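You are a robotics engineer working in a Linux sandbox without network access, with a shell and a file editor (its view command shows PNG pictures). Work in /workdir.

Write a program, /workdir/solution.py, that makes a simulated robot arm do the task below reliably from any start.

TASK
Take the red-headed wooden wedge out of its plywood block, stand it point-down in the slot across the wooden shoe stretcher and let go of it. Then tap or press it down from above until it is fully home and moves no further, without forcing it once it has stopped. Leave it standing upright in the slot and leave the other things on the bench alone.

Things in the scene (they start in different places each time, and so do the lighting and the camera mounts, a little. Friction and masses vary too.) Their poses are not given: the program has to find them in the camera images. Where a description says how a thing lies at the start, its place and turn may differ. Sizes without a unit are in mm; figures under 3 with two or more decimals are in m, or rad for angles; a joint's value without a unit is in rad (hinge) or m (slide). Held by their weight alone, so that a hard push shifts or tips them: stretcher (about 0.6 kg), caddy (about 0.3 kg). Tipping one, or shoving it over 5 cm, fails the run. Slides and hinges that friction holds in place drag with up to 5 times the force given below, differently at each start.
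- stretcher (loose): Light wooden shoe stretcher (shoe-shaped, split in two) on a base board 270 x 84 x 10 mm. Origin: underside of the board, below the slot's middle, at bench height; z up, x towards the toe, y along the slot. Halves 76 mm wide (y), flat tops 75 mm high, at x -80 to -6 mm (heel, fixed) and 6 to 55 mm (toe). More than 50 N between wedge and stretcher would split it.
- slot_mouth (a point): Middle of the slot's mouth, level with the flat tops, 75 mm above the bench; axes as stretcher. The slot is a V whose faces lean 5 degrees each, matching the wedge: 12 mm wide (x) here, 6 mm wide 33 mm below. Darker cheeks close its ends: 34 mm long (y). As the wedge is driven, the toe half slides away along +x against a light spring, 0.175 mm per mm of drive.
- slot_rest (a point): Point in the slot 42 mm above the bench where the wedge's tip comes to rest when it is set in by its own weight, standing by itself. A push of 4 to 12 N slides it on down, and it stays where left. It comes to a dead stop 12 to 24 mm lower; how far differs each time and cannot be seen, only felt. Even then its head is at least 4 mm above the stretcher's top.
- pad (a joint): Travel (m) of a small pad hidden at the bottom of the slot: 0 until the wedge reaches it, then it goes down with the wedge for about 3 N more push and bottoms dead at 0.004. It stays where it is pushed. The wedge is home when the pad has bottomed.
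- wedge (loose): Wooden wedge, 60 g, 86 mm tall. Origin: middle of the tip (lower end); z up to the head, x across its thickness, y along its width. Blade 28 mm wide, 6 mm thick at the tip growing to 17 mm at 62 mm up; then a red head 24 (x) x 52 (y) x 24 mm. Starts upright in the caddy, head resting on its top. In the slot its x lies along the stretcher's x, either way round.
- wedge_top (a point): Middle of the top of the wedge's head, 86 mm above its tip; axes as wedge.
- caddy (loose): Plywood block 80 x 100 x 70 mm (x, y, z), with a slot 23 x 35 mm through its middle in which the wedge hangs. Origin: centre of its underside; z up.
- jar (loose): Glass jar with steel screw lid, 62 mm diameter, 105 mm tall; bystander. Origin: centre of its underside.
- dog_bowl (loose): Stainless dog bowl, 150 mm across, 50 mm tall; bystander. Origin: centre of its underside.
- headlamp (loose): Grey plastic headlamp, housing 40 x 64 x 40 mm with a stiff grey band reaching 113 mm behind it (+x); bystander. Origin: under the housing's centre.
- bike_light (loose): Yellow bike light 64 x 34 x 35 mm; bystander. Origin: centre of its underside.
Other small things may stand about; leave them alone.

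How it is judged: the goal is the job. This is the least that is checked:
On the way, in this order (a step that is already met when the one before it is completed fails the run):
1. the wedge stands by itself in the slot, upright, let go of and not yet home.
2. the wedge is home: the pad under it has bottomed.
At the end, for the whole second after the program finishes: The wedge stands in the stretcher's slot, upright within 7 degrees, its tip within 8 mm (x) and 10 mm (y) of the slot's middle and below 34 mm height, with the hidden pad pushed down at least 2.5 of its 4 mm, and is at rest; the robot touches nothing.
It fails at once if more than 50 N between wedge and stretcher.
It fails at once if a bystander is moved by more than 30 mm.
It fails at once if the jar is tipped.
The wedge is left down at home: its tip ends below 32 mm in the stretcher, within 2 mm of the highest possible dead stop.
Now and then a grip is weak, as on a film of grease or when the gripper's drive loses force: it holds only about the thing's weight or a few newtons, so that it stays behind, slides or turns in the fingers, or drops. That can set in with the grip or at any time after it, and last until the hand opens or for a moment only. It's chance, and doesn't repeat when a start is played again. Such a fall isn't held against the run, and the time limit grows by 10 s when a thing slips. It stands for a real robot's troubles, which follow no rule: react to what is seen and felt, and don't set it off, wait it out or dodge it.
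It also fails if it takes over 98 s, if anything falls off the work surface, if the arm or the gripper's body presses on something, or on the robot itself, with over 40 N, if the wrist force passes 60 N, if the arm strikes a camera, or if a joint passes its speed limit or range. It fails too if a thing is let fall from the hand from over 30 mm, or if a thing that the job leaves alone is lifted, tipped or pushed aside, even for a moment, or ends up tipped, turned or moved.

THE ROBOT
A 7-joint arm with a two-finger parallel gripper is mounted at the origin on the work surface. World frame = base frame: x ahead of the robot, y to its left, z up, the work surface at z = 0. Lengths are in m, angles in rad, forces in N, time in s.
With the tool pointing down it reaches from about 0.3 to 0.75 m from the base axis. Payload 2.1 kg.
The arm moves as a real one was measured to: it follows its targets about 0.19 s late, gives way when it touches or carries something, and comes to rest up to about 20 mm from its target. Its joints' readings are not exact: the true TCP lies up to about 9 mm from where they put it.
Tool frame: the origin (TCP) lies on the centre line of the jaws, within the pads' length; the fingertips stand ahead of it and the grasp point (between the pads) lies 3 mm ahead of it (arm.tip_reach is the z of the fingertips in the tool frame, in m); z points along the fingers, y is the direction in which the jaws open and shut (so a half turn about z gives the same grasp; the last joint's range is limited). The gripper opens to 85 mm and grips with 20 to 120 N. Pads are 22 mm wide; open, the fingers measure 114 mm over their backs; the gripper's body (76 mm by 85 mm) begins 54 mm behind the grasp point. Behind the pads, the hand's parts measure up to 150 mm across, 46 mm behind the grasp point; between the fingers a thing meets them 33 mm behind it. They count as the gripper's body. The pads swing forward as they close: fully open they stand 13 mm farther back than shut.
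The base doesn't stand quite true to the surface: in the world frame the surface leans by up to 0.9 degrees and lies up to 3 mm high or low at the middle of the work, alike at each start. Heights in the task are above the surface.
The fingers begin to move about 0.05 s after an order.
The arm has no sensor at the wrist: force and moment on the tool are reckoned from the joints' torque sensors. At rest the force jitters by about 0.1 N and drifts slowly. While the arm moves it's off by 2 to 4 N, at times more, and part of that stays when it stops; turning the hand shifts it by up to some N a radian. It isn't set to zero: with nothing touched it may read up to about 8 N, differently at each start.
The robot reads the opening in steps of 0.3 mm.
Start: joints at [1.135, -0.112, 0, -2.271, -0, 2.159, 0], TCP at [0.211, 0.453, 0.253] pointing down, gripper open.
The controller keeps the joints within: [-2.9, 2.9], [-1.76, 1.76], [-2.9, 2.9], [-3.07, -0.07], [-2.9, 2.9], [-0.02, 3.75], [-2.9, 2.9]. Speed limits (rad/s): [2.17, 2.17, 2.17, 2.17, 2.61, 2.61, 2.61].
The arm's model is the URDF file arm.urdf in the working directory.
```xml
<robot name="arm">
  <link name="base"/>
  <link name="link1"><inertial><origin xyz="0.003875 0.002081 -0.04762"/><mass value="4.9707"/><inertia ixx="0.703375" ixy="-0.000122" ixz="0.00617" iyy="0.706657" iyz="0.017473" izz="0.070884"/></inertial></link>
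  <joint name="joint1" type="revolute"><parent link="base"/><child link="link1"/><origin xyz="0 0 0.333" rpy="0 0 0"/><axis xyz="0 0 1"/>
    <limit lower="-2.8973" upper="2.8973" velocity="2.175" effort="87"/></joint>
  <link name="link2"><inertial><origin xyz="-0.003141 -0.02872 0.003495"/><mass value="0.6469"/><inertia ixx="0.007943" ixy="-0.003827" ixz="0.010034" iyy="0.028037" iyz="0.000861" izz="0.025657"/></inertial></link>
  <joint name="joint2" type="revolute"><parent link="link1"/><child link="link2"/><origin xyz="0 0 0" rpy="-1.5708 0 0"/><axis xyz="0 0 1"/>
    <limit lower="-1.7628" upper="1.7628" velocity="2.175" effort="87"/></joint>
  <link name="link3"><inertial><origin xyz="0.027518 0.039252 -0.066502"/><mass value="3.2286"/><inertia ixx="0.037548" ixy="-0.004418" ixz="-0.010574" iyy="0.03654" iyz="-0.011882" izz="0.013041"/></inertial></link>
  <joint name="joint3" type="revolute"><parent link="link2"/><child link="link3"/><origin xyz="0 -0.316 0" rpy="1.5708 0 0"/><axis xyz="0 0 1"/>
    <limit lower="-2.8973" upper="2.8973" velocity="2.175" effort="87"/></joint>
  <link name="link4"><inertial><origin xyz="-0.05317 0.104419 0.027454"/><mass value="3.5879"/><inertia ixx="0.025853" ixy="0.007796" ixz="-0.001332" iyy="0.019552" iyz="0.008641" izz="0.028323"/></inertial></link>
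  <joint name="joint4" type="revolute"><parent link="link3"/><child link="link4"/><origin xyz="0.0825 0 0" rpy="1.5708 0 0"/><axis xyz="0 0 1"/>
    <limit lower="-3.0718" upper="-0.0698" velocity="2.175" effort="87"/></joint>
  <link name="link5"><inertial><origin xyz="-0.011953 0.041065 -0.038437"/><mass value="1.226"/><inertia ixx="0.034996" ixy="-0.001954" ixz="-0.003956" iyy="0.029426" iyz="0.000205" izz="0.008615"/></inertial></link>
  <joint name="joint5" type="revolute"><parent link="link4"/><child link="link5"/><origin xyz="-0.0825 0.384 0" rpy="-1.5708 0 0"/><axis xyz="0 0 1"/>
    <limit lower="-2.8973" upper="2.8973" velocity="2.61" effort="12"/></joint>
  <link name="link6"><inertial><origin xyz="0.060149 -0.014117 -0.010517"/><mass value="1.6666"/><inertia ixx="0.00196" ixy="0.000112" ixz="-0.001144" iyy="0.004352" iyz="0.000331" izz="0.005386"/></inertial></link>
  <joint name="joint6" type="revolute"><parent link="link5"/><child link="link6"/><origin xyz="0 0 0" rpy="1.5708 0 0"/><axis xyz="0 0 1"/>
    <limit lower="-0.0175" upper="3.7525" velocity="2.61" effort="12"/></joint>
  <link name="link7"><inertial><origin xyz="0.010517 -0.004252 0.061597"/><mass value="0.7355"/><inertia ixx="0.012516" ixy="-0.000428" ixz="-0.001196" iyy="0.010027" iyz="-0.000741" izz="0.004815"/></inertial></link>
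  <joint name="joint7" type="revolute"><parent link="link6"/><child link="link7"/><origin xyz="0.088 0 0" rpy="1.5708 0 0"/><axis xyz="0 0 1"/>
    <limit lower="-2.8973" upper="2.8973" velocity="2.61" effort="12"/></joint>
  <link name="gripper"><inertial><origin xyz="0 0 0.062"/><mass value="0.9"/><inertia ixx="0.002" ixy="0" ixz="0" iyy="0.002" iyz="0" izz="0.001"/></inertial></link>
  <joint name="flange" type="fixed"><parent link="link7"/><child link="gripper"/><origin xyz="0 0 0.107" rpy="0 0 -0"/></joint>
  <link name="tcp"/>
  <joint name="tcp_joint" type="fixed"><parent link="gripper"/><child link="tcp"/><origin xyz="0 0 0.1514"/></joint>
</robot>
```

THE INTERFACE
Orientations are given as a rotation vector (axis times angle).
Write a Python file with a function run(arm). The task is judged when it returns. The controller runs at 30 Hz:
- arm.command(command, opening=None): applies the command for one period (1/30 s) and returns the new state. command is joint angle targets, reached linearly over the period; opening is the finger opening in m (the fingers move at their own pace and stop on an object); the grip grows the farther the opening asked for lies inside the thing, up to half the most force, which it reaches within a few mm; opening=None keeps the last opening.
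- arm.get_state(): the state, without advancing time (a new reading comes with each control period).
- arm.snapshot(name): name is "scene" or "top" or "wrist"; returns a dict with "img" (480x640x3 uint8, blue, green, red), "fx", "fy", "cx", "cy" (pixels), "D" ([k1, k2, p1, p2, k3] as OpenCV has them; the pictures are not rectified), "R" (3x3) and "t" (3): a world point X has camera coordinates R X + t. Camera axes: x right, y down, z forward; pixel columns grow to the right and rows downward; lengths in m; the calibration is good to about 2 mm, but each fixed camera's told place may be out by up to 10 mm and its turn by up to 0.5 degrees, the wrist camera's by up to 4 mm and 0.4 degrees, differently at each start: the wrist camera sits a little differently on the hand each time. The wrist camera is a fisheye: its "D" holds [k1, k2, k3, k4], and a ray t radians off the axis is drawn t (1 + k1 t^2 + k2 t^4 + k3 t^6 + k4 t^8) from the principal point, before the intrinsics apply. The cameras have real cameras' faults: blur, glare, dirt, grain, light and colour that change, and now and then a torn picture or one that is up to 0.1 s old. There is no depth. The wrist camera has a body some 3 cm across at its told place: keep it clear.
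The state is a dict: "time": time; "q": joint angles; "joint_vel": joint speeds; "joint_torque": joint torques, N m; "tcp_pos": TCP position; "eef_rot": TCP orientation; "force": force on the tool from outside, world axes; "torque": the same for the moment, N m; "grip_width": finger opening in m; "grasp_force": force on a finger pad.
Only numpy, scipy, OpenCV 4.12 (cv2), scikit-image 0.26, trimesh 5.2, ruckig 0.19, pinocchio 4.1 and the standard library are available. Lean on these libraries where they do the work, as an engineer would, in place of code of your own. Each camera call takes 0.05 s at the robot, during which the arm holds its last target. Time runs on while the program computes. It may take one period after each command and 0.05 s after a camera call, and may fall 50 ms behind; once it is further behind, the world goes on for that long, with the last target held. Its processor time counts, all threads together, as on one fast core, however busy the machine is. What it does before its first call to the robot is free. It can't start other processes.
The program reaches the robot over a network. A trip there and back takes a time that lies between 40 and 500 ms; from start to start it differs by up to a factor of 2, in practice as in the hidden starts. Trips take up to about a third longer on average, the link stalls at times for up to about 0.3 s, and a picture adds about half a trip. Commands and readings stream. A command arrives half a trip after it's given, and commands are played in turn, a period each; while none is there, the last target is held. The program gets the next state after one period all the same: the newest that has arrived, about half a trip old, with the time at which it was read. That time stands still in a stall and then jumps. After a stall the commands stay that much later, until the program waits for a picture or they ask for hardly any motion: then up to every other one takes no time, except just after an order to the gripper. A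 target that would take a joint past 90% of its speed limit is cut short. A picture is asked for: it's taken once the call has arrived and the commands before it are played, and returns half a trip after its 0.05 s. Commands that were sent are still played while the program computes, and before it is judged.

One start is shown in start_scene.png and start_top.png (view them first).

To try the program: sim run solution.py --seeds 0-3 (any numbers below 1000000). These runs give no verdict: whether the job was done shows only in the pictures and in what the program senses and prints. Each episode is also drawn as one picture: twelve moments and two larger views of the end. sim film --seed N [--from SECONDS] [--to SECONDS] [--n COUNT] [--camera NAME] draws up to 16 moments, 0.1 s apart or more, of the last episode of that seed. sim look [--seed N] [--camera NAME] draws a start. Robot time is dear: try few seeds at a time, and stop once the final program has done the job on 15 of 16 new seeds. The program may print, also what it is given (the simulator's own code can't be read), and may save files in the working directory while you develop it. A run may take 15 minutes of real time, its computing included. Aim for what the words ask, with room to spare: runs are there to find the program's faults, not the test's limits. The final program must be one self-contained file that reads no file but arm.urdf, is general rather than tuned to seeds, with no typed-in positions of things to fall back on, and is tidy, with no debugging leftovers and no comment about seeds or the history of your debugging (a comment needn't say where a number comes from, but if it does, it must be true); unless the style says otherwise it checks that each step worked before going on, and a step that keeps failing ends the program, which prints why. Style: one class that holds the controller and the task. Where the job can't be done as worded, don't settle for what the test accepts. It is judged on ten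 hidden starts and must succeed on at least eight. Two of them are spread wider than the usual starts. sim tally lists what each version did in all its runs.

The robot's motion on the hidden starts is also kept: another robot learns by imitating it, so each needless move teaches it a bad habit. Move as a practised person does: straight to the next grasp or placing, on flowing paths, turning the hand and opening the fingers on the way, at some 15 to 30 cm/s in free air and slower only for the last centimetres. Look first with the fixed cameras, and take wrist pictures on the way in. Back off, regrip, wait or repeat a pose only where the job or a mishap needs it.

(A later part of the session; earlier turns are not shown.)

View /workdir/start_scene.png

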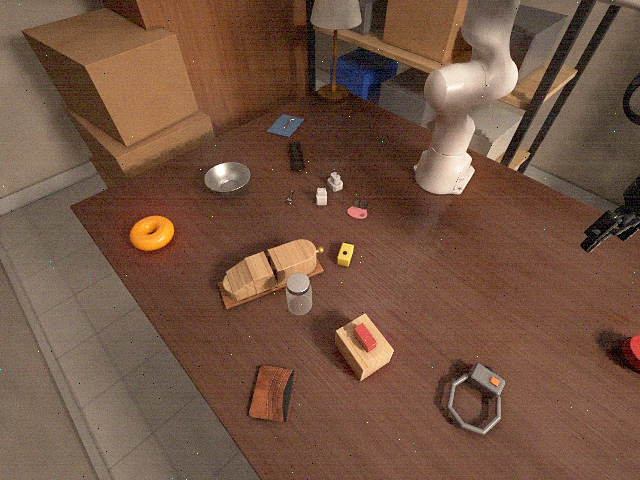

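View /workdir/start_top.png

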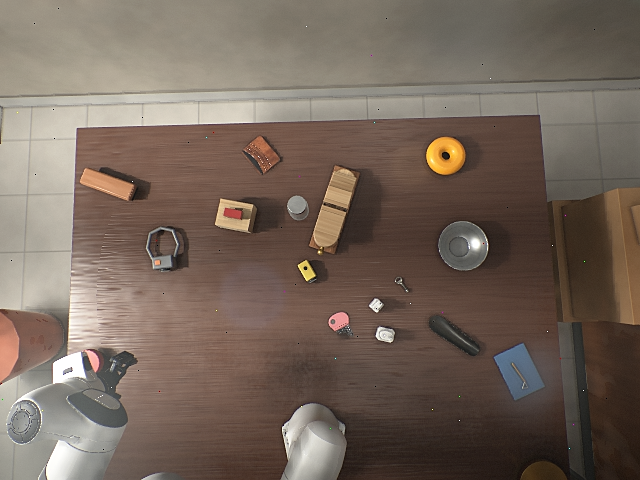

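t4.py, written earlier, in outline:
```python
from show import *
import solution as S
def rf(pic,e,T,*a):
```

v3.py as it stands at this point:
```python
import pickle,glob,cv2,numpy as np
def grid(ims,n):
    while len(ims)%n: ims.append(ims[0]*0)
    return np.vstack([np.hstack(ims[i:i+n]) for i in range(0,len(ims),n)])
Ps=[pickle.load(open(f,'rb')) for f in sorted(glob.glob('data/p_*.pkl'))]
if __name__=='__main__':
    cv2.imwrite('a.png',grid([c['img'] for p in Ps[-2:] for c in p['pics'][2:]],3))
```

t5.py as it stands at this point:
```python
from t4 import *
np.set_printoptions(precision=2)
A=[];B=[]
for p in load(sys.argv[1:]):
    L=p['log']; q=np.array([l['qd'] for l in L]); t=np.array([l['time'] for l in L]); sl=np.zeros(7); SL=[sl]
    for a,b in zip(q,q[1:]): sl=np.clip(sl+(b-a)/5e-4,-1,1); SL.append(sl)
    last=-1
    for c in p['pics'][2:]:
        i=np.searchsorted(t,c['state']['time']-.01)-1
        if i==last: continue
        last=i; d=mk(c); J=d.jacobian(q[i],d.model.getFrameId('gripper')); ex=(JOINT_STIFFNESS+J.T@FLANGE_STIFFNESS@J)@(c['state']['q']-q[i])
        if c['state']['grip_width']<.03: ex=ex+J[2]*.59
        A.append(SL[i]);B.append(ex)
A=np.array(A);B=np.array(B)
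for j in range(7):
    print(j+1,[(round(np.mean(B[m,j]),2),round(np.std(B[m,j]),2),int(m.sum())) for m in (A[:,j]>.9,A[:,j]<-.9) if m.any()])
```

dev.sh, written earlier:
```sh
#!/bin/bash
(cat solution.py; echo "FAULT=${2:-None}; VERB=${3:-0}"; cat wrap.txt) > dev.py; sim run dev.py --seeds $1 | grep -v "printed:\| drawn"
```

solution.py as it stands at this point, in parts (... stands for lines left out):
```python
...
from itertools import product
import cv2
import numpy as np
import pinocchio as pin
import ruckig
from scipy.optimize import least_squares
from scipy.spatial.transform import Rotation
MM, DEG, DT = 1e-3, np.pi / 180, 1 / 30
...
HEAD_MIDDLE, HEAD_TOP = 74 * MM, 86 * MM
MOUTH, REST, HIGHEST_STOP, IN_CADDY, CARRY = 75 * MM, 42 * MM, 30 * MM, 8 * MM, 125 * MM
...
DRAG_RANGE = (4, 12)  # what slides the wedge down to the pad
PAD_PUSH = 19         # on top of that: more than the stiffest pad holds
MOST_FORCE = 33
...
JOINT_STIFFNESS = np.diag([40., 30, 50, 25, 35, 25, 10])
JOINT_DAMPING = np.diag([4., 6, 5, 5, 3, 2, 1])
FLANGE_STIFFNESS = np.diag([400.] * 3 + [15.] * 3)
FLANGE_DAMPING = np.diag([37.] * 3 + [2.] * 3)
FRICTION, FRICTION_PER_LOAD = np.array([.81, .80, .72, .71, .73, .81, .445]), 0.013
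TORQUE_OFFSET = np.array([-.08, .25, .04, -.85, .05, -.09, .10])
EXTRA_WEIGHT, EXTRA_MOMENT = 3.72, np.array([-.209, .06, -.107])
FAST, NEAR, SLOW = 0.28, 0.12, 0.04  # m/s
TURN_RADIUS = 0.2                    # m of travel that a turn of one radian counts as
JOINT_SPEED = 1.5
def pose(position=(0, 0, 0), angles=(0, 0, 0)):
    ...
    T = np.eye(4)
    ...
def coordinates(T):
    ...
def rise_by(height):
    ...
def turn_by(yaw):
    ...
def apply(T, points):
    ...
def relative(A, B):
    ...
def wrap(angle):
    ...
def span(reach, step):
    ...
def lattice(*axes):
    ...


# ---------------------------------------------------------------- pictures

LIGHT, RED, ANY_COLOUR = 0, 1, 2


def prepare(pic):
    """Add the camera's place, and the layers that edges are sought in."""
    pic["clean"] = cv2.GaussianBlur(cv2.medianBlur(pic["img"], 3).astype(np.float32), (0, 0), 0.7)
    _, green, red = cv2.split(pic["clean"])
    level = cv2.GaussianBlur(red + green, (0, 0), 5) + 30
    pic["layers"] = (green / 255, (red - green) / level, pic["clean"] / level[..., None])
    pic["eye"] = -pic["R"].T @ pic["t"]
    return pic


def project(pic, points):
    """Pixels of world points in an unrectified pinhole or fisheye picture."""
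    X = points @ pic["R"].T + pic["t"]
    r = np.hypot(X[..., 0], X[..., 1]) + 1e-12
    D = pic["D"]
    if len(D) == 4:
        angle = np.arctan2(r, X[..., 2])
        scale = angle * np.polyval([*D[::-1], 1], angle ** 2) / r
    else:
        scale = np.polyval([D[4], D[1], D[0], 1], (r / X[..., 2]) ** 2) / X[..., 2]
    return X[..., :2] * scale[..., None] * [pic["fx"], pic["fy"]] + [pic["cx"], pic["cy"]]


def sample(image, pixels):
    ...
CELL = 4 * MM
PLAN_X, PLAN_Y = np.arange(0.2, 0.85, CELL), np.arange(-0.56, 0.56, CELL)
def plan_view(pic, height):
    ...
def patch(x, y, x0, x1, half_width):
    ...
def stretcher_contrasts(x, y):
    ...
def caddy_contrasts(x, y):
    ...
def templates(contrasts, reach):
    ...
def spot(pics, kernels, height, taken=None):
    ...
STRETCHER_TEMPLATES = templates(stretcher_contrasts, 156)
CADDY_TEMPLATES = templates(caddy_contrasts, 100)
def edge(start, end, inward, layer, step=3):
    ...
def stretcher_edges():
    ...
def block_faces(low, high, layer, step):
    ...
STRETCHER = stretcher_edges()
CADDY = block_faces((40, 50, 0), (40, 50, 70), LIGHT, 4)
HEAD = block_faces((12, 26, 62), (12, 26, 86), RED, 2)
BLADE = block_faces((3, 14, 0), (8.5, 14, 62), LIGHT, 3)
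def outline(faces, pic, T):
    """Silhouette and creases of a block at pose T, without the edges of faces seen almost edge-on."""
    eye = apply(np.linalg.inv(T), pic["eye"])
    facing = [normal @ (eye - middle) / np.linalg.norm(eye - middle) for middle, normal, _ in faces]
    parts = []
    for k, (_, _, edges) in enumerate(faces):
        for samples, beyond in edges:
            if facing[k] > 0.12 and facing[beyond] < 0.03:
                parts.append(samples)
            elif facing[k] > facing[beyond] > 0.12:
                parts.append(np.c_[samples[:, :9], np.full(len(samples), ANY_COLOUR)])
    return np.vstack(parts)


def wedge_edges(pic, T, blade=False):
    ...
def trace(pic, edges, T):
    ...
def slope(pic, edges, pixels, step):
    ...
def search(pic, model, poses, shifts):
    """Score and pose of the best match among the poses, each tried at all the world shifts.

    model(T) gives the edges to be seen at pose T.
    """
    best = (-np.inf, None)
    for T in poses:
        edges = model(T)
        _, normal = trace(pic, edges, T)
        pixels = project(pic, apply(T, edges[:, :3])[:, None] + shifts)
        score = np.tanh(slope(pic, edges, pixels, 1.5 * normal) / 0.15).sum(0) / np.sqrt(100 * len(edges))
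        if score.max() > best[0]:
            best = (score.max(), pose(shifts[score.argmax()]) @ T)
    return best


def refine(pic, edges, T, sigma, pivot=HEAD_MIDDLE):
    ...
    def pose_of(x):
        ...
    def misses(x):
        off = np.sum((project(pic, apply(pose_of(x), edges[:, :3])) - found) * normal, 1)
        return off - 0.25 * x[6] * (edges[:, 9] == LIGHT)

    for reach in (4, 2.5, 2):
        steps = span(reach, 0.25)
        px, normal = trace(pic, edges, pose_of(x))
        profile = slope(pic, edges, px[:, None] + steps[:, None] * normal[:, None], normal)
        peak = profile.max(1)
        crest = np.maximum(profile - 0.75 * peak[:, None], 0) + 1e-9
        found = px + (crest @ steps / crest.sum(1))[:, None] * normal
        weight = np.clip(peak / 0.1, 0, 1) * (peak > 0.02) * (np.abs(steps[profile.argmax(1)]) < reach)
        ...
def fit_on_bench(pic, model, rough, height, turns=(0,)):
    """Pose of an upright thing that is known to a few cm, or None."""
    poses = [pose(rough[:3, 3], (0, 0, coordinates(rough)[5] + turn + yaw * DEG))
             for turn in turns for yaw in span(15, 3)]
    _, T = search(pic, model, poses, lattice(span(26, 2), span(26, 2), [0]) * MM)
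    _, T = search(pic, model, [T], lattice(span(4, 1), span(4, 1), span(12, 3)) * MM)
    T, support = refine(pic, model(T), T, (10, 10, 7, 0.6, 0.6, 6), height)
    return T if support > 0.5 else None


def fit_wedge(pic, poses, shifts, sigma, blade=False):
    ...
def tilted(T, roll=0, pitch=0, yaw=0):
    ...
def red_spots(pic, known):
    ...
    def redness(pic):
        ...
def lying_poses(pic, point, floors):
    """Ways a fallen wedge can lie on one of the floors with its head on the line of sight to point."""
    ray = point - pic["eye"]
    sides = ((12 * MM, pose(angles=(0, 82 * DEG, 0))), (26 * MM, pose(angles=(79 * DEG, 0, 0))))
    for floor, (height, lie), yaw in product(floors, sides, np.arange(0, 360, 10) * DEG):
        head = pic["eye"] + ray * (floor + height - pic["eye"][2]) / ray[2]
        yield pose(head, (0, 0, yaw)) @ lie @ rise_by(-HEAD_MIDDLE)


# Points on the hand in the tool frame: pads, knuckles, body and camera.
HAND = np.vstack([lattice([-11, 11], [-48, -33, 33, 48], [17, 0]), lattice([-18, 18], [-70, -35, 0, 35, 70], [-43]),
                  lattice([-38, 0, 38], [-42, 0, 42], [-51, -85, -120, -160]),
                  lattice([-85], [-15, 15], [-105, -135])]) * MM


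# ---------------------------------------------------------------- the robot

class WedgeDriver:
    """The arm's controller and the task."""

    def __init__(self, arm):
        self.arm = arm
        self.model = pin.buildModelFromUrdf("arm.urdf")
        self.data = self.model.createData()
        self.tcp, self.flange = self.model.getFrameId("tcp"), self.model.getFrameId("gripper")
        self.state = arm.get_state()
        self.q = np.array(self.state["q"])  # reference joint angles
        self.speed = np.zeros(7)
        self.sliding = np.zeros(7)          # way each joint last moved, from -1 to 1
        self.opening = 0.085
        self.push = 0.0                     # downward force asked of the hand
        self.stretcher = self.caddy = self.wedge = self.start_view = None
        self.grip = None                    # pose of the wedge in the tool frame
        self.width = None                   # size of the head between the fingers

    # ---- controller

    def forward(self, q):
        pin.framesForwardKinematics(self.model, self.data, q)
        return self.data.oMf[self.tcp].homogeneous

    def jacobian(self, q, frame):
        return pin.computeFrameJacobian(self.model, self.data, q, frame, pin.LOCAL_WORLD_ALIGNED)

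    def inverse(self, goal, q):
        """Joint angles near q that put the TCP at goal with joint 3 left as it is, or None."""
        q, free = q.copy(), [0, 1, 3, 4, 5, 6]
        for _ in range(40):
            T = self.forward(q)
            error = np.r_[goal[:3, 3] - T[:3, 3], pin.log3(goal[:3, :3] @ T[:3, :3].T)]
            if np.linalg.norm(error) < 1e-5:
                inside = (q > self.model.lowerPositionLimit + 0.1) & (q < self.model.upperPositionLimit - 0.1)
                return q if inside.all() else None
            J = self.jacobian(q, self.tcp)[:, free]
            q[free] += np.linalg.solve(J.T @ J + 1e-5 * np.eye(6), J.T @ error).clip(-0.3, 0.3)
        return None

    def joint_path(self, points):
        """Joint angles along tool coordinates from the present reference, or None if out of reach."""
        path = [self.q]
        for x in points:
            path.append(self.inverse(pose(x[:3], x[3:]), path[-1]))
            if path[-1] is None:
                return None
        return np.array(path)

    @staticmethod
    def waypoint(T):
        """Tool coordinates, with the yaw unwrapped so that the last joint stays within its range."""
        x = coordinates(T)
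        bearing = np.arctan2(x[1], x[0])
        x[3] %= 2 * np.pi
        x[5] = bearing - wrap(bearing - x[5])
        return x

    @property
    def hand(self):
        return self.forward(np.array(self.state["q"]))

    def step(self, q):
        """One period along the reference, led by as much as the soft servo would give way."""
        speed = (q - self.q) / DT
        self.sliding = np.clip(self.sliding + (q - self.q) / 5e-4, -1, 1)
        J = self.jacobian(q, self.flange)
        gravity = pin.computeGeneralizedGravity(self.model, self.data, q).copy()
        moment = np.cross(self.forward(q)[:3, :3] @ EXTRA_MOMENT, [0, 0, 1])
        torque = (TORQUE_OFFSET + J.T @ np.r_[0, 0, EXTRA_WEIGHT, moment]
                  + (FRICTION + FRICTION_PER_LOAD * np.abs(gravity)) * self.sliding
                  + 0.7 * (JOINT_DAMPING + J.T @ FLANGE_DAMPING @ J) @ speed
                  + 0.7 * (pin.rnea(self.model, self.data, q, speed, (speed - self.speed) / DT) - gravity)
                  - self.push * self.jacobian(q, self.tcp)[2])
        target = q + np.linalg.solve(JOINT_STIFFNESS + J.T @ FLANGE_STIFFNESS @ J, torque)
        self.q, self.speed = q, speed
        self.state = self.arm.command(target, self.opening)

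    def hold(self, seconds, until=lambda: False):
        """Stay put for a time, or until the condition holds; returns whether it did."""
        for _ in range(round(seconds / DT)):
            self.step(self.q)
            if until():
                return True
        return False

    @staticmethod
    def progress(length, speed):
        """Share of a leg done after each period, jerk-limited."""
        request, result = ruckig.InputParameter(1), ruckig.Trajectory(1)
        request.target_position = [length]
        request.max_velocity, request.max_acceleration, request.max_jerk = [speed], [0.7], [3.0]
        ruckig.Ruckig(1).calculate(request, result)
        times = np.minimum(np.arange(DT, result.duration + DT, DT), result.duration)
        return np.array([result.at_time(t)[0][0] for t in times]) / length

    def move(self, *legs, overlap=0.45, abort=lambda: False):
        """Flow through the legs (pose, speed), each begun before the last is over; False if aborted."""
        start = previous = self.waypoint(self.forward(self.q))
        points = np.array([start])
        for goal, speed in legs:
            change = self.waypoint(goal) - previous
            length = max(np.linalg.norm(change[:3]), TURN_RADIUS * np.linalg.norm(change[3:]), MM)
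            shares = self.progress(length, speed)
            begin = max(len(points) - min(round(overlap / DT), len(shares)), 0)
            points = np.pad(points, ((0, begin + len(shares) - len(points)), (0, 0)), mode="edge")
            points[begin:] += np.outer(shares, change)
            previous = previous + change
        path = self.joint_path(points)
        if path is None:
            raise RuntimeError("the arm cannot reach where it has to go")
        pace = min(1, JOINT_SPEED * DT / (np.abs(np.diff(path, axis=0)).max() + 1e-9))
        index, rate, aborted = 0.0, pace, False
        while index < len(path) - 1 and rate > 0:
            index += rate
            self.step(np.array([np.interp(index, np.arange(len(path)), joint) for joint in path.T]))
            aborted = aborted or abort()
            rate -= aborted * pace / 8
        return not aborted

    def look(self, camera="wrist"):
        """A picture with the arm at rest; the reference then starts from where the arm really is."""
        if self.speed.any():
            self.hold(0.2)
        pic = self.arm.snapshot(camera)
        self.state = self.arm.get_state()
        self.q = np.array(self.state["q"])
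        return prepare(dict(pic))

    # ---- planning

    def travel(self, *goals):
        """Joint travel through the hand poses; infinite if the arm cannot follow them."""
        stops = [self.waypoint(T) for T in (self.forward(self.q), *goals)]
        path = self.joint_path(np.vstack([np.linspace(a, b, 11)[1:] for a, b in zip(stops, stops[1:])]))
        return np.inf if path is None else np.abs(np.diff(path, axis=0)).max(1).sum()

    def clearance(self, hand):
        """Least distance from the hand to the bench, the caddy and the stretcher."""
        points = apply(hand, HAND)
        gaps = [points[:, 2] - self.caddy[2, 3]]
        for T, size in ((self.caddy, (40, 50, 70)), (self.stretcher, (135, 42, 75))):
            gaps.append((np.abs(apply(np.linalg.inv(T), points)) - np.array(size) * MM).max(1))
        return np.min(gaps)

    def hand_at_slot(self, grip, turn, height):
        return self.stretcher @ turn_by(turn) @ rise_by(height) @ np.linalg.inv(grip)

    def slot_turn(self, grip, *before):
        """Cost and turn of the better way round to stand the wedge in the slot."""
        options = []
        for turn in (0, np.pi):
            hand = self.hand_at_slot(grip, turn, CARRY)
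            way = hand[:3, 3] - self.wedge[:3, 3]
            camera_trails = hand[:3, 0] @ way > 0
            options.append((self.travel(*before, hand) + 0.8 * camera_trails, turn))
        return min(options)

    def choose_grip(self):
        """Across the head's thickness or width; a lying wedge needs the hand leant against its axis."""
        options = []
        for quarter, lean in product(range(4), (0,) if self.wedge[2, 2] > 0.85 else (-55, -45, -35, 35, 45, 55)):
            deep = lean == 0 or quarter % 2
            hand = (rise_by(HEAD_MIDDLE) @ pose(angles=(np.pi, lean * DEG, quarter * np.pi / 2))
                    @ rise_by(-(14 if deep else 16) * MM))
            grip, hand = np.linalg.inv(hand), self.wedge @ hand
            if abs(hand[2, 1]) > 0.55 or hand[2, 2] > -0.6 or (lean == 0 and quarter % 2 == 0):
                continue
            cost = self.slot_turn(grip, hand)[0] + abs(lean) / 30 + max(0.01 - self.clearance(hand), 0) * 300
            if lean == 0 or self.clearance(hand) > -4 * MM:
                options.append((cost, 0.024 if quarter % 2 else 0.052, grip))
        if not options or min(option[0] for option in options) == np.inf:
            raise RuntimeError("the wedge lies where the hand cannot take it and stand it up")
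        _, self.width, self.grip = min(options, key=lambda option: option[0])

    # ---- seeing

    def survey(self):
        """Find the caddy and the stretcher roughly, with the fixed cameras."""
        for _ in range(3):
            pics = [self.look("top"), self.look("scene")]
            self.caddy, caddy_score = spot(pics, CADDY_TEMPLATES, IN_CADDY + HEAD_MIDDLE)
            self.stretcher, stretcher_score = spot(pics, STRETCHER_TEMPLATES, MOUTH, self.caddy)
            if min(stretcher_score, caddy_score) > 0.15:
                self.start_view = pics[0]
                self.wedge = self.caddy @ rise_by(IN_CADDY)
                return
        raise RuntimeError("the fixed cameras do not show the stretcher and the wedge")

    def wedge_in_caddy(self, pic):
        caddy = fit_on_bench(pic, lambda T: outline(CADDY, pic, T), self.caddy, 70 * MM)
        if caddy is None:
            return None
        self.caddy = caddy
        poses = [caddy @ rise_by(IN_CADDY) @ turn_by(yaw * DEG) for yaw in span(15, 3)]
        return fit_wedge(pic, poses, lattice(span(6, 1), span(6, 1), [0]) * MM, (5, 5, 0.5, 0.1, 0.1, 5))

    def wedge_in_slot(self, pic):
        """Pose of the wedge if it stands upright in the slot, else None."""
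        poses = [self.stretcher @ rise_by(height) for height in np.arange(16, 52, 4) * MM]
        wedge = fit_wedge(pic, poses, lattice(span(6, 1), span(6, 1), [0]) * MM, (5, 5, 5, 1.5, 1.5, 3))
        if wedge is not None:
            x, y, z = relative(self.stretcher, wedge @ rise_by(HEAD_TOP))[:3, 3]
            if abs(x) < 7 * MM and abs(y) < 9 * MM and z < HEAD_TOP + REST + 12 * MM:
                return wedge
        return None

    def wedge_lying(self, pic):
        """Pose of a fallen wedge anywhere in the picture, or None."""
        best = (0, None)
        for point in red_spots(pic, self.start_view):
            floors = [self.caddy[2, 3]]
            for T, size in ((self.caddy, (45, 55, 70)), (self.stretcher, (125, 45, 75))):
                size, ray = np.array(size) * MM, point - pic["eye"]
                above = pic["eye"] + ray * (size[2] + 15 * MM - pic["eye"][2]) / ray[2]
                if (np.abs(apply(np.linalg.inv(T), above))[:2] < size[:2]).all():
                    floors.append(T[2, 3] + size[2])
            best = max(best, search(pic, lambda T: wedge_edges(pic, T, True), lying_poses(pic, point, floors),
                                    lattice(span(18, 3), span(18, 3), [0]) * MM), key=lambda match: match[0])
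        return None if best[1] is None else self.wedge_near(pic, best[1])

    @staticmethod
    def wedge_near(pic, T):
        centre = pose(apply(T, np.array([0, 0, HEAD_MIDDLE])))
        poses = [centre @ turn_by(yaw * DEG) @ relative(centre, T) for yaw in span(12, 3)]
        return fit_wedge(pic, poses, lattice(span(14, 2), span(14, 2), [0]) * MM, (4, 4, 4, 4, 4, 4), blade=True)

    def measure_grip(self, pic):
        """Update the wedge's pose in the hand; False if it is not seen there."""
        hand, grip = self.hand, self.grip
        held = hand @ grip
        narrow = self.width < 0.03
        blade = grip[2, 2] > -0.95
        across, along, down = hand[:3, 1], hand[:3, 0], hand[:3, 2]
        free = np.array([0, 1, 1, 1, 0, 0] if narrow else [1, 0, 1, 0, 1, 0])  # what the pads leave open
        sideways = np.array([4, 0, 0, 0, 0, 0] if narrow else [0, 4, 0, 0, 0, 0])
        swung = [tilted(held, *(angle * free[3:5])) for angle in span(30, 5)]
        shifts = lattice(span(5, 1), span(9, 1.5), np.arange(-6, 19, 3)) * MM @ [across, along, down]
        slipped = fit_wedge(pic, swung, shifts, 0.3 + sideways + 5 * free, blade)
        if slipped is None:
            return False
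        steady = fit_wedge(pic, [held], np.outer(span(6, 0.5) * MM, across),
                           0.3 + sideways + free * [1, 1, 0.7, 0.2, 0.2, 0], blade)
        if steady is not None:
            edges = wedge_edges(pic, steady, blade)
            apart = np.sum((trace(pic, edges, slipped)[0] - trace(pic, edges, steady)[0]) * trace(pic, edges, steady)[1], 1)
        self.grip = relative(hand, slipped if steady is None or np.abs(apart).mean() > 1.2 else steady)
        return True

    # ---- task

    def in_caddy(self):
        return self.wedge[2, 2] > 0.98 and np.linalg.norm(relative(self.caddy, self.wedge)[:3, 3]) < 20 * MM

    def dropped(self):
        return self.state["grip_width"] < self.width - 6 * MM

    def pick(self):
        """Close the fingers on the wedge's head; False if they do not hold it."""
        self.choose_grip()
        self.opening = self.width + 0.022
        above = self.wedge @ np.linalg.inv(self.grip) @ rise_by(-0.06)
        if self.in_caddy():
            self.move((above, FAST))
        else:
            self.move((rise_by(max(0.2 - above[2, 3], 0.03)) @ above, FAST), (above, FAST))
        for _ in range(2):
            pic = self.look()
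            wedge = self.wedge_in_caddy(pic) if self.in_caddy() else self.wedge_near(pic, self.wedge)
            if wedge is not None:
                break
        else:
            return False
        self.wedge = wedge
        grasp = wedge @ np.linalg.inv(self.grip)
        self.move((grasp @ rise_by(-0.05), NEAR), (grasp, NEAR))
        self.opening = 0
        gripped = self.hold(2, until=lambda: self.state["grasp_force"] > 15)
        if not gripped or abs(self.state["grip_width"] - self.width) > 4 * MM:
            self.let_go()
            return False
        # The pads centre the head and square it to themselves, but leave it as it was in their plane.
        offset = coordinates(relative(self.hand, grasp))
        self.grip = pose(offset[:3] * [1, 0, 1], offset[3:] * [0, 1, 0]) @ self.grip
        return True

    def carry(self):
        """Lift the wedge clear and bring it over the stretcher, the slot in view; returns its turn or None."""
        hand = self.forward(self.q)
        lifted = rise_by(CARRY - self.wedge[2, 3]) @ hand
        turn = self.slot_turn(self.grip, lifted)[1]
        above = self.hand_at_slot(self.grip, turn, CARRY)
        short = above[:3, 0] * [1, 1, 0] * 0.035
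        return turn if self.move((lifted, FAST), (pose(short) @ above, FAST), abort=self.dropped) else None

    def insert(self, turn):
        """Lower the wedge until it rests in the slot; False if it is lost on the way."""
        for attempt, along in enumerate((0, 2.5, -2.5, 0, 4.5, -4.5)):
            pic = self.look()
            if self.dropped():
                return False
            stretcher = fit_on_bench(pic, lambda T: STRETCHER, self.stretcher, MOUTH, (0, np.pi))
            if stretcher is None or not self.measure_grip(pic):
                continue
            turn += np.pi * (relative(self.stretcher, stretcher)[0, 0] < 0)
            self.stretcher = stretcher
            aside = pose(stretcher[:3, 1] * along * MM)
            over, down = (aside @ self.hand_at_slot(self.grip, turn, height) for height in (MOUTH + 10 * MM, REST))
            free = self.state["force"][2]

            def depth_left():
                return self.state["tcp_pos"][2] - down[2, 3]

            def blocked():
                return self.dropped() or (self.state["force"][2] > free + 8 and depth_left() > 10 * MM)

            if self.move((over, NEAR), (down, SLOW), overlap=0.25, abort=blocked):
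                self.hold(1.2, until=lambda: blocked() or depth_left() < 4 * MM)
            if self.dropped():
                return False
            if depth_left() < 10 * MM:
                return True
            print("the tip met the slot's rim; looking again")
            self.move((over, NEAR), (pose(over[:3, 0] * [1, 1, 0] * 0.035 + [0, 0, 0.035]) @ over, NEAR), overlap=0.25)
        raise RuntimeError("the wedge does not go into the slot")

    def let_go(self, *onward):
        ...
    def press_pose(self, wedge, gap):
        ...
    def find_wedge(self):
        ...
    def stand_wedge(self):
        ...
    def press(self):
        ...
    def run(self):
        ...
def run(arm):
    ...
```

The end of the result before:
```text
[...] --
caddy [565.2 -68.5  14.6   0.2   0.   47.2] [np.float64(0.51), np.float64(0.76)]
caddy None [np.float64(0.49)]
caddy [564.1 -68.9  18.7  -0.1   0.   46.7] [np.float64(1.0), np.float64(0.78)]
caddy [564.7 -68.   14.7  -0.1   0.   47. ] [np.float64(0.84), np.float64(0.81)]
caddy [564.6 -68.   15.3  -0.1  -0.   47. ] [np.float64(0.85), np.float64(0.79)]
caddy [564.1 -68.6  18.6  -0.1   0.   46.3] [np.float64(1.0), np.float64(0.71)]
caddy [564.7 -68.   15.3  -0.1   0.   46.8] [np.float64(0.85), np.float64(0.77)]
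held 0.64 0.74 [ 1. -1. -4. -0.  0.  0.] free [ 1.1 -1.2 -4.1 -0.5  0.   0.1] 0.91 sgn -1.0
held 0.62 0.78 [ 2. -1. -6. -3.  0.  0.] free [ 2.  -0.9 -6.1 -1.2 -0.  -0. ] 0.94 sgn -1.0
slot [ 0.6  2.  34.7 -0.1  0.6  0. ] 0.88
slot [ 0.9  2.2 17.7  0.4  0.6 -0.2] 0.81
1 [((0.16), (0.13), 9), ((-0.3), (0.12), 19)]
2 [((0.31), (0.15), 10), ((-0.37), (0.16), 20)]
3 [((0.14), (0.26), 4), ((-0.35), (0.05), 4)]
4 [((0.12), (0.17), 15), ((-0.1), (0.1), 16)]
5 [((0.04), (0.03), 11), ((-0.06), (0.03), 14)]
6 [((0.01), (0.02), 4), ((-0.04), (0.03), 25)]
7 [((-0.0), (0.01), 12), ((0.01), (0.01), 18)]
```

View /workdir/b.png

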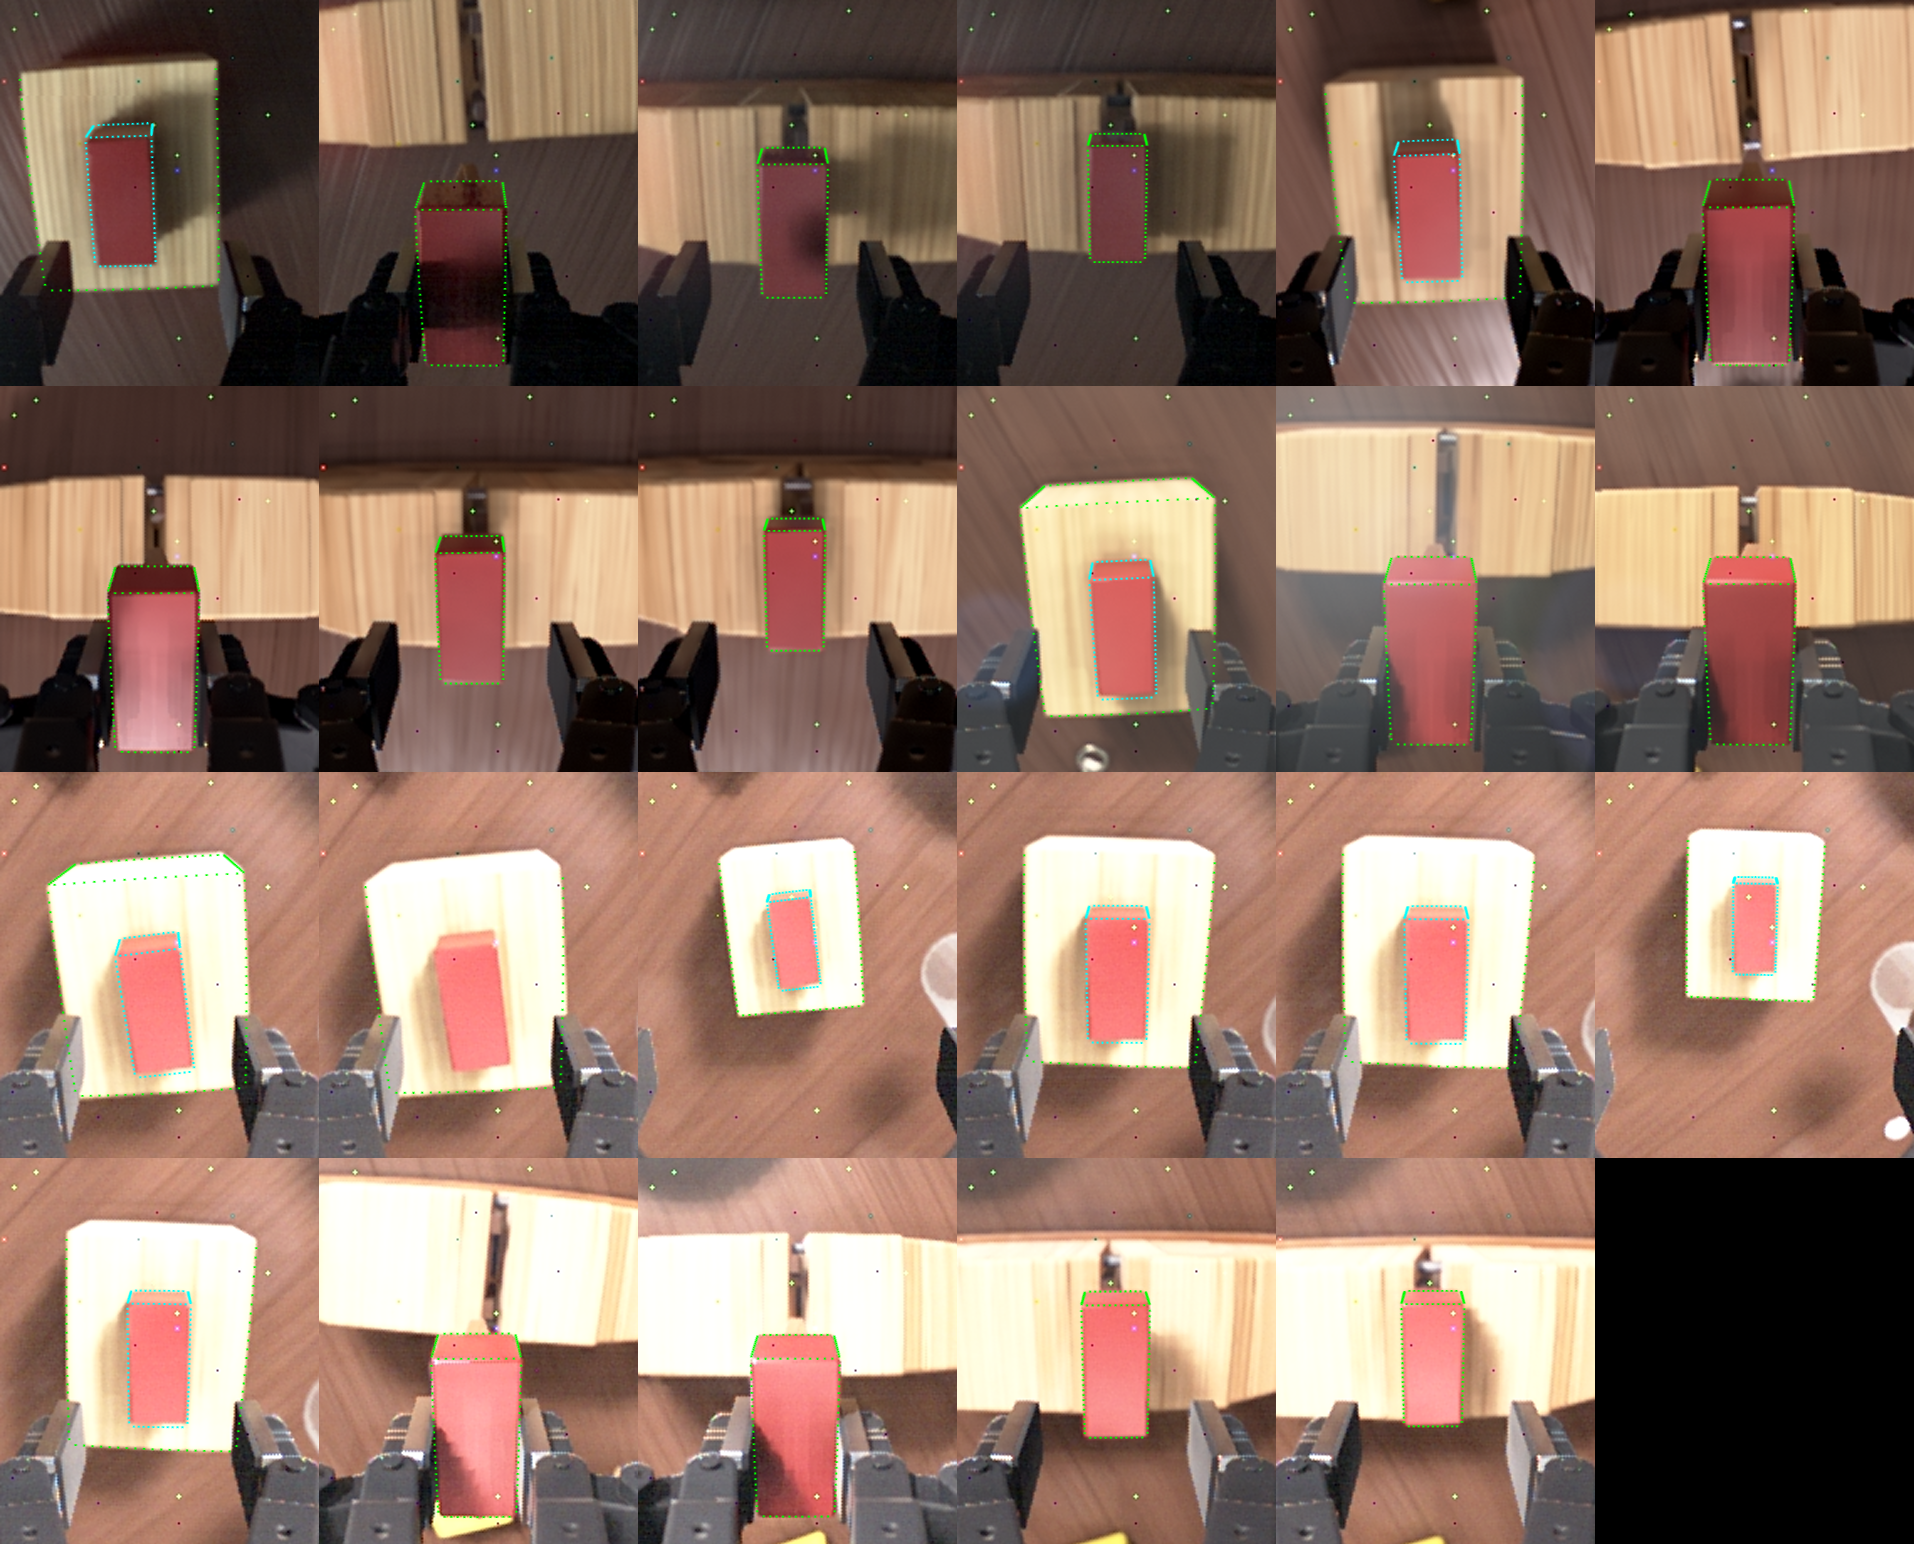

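```bash
cd /workdir; cat > ed.py <<'E'
s=open('solution.py').read()
def rep(a,b):
    global s
    assert s.count(a)==1,a
    s=s.replace(a,b)
def between(a,b,new):
    global s
    i=s.index(a); j=s.index(b,i); s=s[:i]+new+s[j:]
def done(): open('solution.py','w').write(s)
E
cp solution.py sol_v1.py; python - <<'E'
from ed import *
between("def prepare(","def project(",'''GAMMA = 2.2


def prepare(pic):
    """Add the camera's place, and the layers that edges are sought in.

    The layers are in linear light, where blur does not shift an edge.
    """
    pic["clean"] = cv2.medianBlur(pic["img"], 3).astype(np.float32)
    light = cv2.GaussianBlur(cv2.pow(pic["clean"] / 255, GAMMA), (0, 0), 0.7)
    _, green, red = cv2.split(light)
    pic["layers"] = (green, (red - 1.7 * green) * 0.7, light * 0.7)
    pic["level"] = cv2.GaussianBlur(red + green, (0, 0), 5) + 0.04
    pic["eye"] = -pic["R"].T @ pic["t"]
    return pic


''')
rep("        score = np.tanh(slope(pic, edges, pixels, 1.5 * normal) / 0.15).sum(0) / np.sqrt(100 * len(edges))","""        contrast = slope(pic, edges, pixels, 1.5 * normal) / sample(pic["level"], pixels)
        score = np.tanh(contrast / 0.25).sum(0) / np.sqrt(100 * len(edges))""")
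rep("        peak = profile.max(1)\n","""        profile /= sample(pic["level"], px[:, None])\n        peak = profile.max(1)\n""")
rep("np.clip(peak / 0.1, 0, 1) * (peak > 0.02)","np.clip(peak / 0.15, 0, 1) * (peak > 0.03)")
done()
E
cat > t6.py <<'E'
from t4 import *
from v3 import Ps
H=rise_by(HEAD_MIDDLE)
R=load(['4'])
for S.GAMMA in (1.0,1.6,2.2,3):
  print('gamma',S.GAMMA)
  for p in Ps[-3:]:
    c=p['pics']; d=mk(dict(c[2],grip=None,width=.024,stretcher=p['S'],caddy=p['W']@rise_by(-.008),wedge=None)); W=d.wedge_in_caddy(prepare(c[2]))
    pic=prepare(c[3]); _,T0=search(pic,lambda T:wedge_edges(pic,T),[W],lattice(span(4,1),span(4,1),[0])*MM); T,q=S.refine(pic,wedge_edges(pic,T0),T0,(4,5,5,5,.3,.3))
    out=[d6(relative(W@H,T@H))[1:4],d6(W)[2]]
    for k in (4,5,7):
        pic=prepare(c[k]); out.append(d6(fit_on_bench(pic,lambda T:STRETCHER,p['S'],MOUTH)))
    print(out[0],'caddy z %.1f'%(out[1]-8),'S y,z',*[o[1:3] for o in out[2:] if o is not None])
  for p in R:
    k=[i for i,c in enumerate(p['pics']) if c['state']['grip_width']<.03][0]; c=p['pics'][k-1]; d=mk(c); W=d.wedge_in_caddy(prepare(dict(c)))
    c2=p['pics'][k]; held=c2['hand']@c2['grip']@relative(c2['wedge'],W); pic=prepare(dict(c2)); _,T0=search(pic,lambda T:wedge_edges(pic,T),[held],lattice(span(4,1),span(4,1),[0])*MM); T,q=S.refine(pic,wedge_edges(pic,T0),T0,(4,5,5,5,.3,.3))
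    St=fit_on_bench(pic,lambda T:STRETCHER,c2['stretcher'],MOUTH,(0,np.pi)); o=[]
    for c in p['pics'][k:]:
        if c['state']['grip_width']>.03:
            d=mk(c); o.append(d6(relative(d.stretcher,d.wedge_in_slot(prepare(dict(c)))))[1:3])
    print(d6(relative(held@H,T@H))[1:4],round(q,2),'caddy z %.1f'%(d6(W)[2]-8),'S',d6(St)[1:3],*o)
E
python t6.py
```

```text
gamma 1.0
[-0.3 -1.5 -1.5] caddy z 2.2 S y,z [-157.6    2.5] [-157.2    1. ] [-157.7    2.1]
[-0.8 -0.2 -1.9] caddy z 4.3 S y,z [-248.    4.] [-247.7    3.5] [-247.9    4.3]
[-1.2 -2.5  1.2] caddy z 7.4 S y,z [264.3   6.4] [264.2   5.7]
[ 2.8 -3.5 -0.4] 0.81 caddy z 4.7 S [-303.9    6.2] [-0.3 41.2] [ 4.7 14.6]
[ 0.3 -1.1 -1. ] 0.9 caddy z 5.3 S [-267.8    5.3] [-0.  40.3] [ 3.8 18.9]
[-0.9 -3.   1.8] 0.95 caddy z 5.2 S [152.3   1.7]
[-1.  -4.5 -1.2] 0.7 caddy z 7.5 S [185.    5.1] [ 2.3 35.2] [ 0.7 16.5]
gamma 1.6
[ 1.  -2.4 -0.1] caddy z 1.1 S y,z [-157.5    2. ] [-157.2    0.7] [-157.6    1.8]
[-0.6  0.3 -1.7] caddy z 2.8 S y,z [-247.8    3.6] [-247.4    2.9] [-247.9    4.1]
[-0.4 -1.4  1. ] caddy z 6.5 S y,z [264.2   6. ] [264.3   5.8] [264.   5.]
[ 1.4 -1.8 -1.1] 0.85 caddy z 3.8 S [-303.8    6. ] [-1.4 41.8] [ 5.4 13. ]
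[ 0.7 -1.3 -0.6] 0.87 caddy z 4.3 S [-267.7    4.9] [-1.  40.8] [ 2.7 19.1]
[-0.9 -2.5  1.9] 0.95 caddy z 4.6 S [152.3   1.4]
[-0.8 -3.6 -0.9] 0.82 caddy z 7.1 S [184.    3.8] [ 2.2 34.5] [ 2.2 17.5]
gamma 2.2
[ 1.8 -2.7  1.2] caddy z 0.0 S y,z [-157.4    1.7] [-157.3    0.6] [-157.5    1.4]
[ 0.2  0.1 -0.6] caddy z 1.4 S y,z [-247.7    3.3] [-247.2    2.4] [-247.8    3.8]
[-0.2 -0.8  0.8] caddy z 6.0 S y,z [264.3   6. ] [264.4   5.8] [264.    4.8]
[ 1.9 -3.2  0.8] 0.67 caddy z 2.8 S [-303.8    5.8] [-0.8 40.6] [ 6.3 11.7]
[ 2.9 -3.5  2.6] 0.73 caddy z 3.4 S [-267.6    4.7] [-1.3 40.9] [ 2.  19.6]
[-0.8 -2.1  2.1] 0.92 caddy z 4.1 S [152.4   1.3]
[-0.6 -3.  -1. ] 0.86 caddy z 6.6 S [184.    3.3] [ 2.2 34.1] [ 2.5 17.1]
gamma 3
[-4.2 -1.9  1.7] caddy z -1.0 S y,z [-157.3    1.5] [-157.3    0.4] [-157.3    0.7]
[ 2.3 -2.4  2.4] caddy z 0.3 S y,z [-247.7    3. ] [-246.9    1.8] [-247.7    3.4]
[ 0.1 -0.2  0.4] caddy z 5.5 S y,z [264.3   5.7] [264.5   5.8] [264.    4.3]
[ 1.7 -2.6  1. ] 0.62 caddy z 1.9 S [-303.7    5.5] [ 0.8 39. ] [ 5.3 11.9]
[ 5.1 -6.2  6.1] 0.63 caddy z 2.7 S [-267.5    4.5] [ 2.  38.2] [ 3.8 17.7]
[-0.9 -2.   2.2] 0.9 caddy z 3.6 S [152.4   1.3]
[-0.7 -2.4 -1. ] 0.85 caddy z 6.1 S [184.    3.2] [ 2.3 33.7] [ 2.7 16.2]
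```

```bash
cd /workdir; python - <<'E'
from ed import *
rep("GAMMA = 2.2\n\n\n","")
rep("    The layers are in linear light, where blur does not shift an edge.\n","    Their tone curve is partly undone, so that blur shifts edges less towards the dark side.\n")
rep("/ 255, GAMMA)","/ 255, 1.5)")
rep("(red - 1.7 * green) * 0.7, light * 0.7)","(red - 1.3 * green) * 0.8, light * 0.8)")
rep('''        for samples, beyond in edges:
            if facing''','''        for samples, beyond in edges:
            sight = (eye - samples[0, :3]) / np.linalg.norm(eye - samples[0, :3])
            samples = samples[::round(1 / np.sqrt(1.01 - (sight @ samples[0, 3:6]) ** 2))]  # thinned if foreshortened
            if facing''')
rep("return T if support > 0.5 else None","return T if support > 0.45 else None")
between("    def step(self","        J = self.jacobian(q, self.flange)",'''    def step(self, ahead):
        """One period along the reference, led by as much as the soft servo would give way."""
        q, coming = self.q, (ahead - self.q) / DT
        speed, acceleration = (coming + self.speed) / 2, (coming - self.speed) / DT
        self.sliding = np.clip(self.sliding + speed * DT / 5e-4, -1, 1)
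''')
rep("[0, 0, 1])\n        torque = (TORQUE_OFFSET + J.T @ np.r_[0, 0, EXTRA_WEIGHT, moment]","[0, 0, 1])\n        torque = (TORQUE_OFFSET + J.T @ np.r_[0, 0, EXTRA_WEIGHT, moment]")
rep("+ 0.7 * (JOINT_DAMPING","+ 0.9 * (JOINT_DAMPING")
rep("+ 0.7 * (pin.rnea(self.model, self.data, q, speed, (speed - self.speed) / DT) - gravity)","+ pin.rnea(self.model, self.data, q, speed, acceleration) - gravity")
rep("self.q, self.speed = q, speed","self.q, self.speed = ahead, coming")
rep("[0.7], [3.0]","[0.7], [2.5]")
rep("(14 if deep else 16)","(17 if deep else 16)")
rep("@ rise_by(-0.06)\n","@ rise_by(-0.08)\n")
rep("(grasp @ rise_by(-0.05), NEAR), (grasp, NEAR))","(grasp @ rise_by(-0.06), NEAR), (grasp, NEAR))")
between("    def measure_grip(","    # ---- task",'''    def measure_grip(self, pic):
        """Update the wedge's pose in the hand; False if it is not seen there."""
        hand = self.hand
        held = hand @ self.grip
        between = np.abs(self.grip[1, :3]).round()  # the wedge's axis from pad to pad
        axes = hand[:3, :3].T

        def model(T):
            return wedge_edges(pic, T, blade=self.grip[2, 2] > -0.85)

        steady = search(pic, model, [held], lattice(span(1.5, 1.5), span(6, 0.5), span(2, 2)) * MM @ axes)
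        slipped = search(pic, model, [tilted(held, *(angle * between)) for angle in span(36, 4)],
                         lattice(span(10, 1), span(5, 1), np.arange(-8, 17, 2)) * MM @ axes)
        if slipped[0] > 1.15 * steady[0] + 0.05:
            print("the wedge has shifted in the fingers")
            start, sigma = slipped[1], np.r_[4, 4, 4, 0.3 + 2 * between]
        else:
            start = pose(axes[1] * ((steady[1] - held)[:3, 3] @ axes[1])) @ held
            sigma = np.r_[0.2 + 3 * between, 0.1, 0.1, 0.3]
        held, support = refine(pic, model(start), start, sigma)
        if support > 0.35:
            self.grip = relative(hand, held)
        return support > 0.35

''')
rep("* [1, 1, 0] * 0.035\n        return","* [1, 1, 0] * 0.04\n        return")
done()
s=open('wrap.txt').read()
s=s.replace("'slipfit',d6(relative(s.hand@g,FITS[-2][2])),","").replace("FITS[-3:]])*100,'S',d6(FITS[-3][2])","FITS[-2:]])*100,'S',d6(FITS[-2][2])")
open('wrap.txt','w').write(s)
E
./dev.sh 0-3 None 1; python t5.py 4 | sed 's/np.float64//g'
```

```text
seed 0: ran (22.4 s, 1.32 s of it while the program computed)
  peaks (forces smoothed over 0.04 s; joint_speed as a share of its limit): {'wrist_N': 26.48, 'joint_speed': 0.58}
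     look t=4.9 err [ 0.4 -0.5 -0.6]
     in caddy [564.8 -67.8  16.3  -0.1  -0.1  47.1] [89.6 84.3]
     look t=10.3 err [-1.   0.1 -1.2]
     grip change True [ 1.2  0.1 -0.1 -0.   0.   0. ] support [73.1 59.3] S [521.1 184.    4.4  -0.3  -0.7 -24.7]
     release: tip [ 0.3 -0.3 45.7 -0.  -0.  -0. ] t=13.3
     look t=15.1 err [-0.2 -0.4  0.3]
     in slot [ 1.7 -1.6 39.7 -0.4 -0.5 -0. ] 0.85
    pressed 18.5 mm down, sliding at 2.2 N, last moved at 9.5 N, stopped dead at 22.5 N
     look t=20.9 err [ 0.4 -3.   0.6]
     in slot [ 2.3 -3.8 22.7  0.  -0.  -0.4] 0.92
    the wedge is home
      data/r_1799218373063.pkl
seed 1: ran (21.81 s, 1.23 s of it while the program computed)
  peaks (forces smoothed over 0.04 s; joint_speed as a share of its limit): {'wrist_N': 25.92, 'joint_speed': 0.37}
     look t=4.5 err [ 0.4 -0.3 -0.5]
     in caddy [645.7 113.8  12.4  -0.1  -0.  -17.4] [94.  79.8]
     look t=9.8 err [-0.4 -0.8 -1.5]
     grip change True [ 2.8  0.2  0.  -0.   0.   0. ] support [99.4 59.3] S [ 501.2 -303.8    6.3    0.    -0.3   23.4]
     release: tip [-1.6  0.4 45.8  0.2  0.1 -0.1] t=12.7
     look t=14.5 err [-0.1 -0.   0.4]
     in slot [-0.9  1.8 39.  -0.3  0.1  0.2] 0.89
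    pressed 21.6 mm down, sliding at 1.5 N, last moved at 10.7 N, stopped dead at 22.5 N
     look t=20.3 err [0.8 2.3 0.6]
     in slot [ 0.2  4.9 13.6 -0.8 -0.1  0. ] 0.91
    the wedge is home
      data/r_1799218376010.pkl
seed 2: ran (21.48 s, 1.25 s of it while the program computed)
  peaks (forces smoothed over 0.04 s; joint_speed as a share of its limit): {'wrist_N': 27.33, 'joint_speed': 0.33}
     look t=5.0 err [ 0.2 -1.  -0.7]
     in caddy [ 517.8 -176.2   12.5   -0.1   -0.1  -27. ] [79.8 91.1]
     look t=10.0 err [-0.1  0.5 -1.4]
     grip change True [ 0.1 -0.  -0.   0.   0.  -0.1] support [92.  57.1] S [608.3 151.8   0.   -0.3  -0.7 -21.2]
     release: tip [-1.5 -0.2 45.4 -0.1  0.1  0.1] t=12.9
     look t=14.7 err [-0.3  0.3  0.5]
     in slot [-0.7 -0.5 40.4  0.7  0.3 -0.1] 0.93
    pressed 8.3 mm down, sliding at 1.8 N, last moved at 14.0 N, stopped dead at 22.5 N
     look t=19.9 err [-0.1 -1.1  0.6]
     in slot [ 0.4 -1.7 28.8  0.4  0.2 -0.2] 0.89
    the wedge is home
      data/r_1799218369455.pkl
seed 3: ran (19.77 s, 1.07 s of it while the program computed)
  peaks (forces smoothed over 0.04 s; joint_speed as a share of its limit): {'wrist_N': 26.69, 'joint_speed': 0.31}
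     look t=3.8 err [ 0.4 -0.3 -0.5]
     in caddy [536.2 118.9  11.5  -0.2  -0.1 -18.3] [94.  87.6]
     look t=8.6 err [-0.2 -0.9 -1.5]
     grip change True [-0.4  0.  -0.1 -0.   0.   0. ] support [99.4 79.1] S [ 538.6 -267.7    5.2    0.    -0.5    4.3]
     release: tip [-1.1 -0.6 46.   0.1  0.1 -0.1] t=11.2
     look t=12.9 err [-0.4 -0.8  0.5]
     in slot [-0.2 -0.7 41.4 -0.8 -0.   0.4] 0.97
    pressed 20.2 mm down, sliding at 1.6 N, last moved at 5.2 N, stopped dead at 22.6 N
     look t=18.3 err [0.3 1.8 0.6]
     in slot [-0.2  0.7 20.8 -1.2  0.   0.2] 0.96
    the wedge is home
      data/r_1799218371445.pkl
4 run
1 [((0.07), (0.08), 4), ((-0.22), (0.08), 6)]
2 [((0.17), (0.05), 7), ((-0.16), (0.05), 8)]
3 []
4 [((0.02), (0.03), 15)]
5 [((0.02), (0.02), 9), ((-0.04), (0.02), 3)]
6 [((-0.01), (0.02), 14)]
7 [((-0.0), (0.01), 8), ((-0.0), (0.01), 6)]
```

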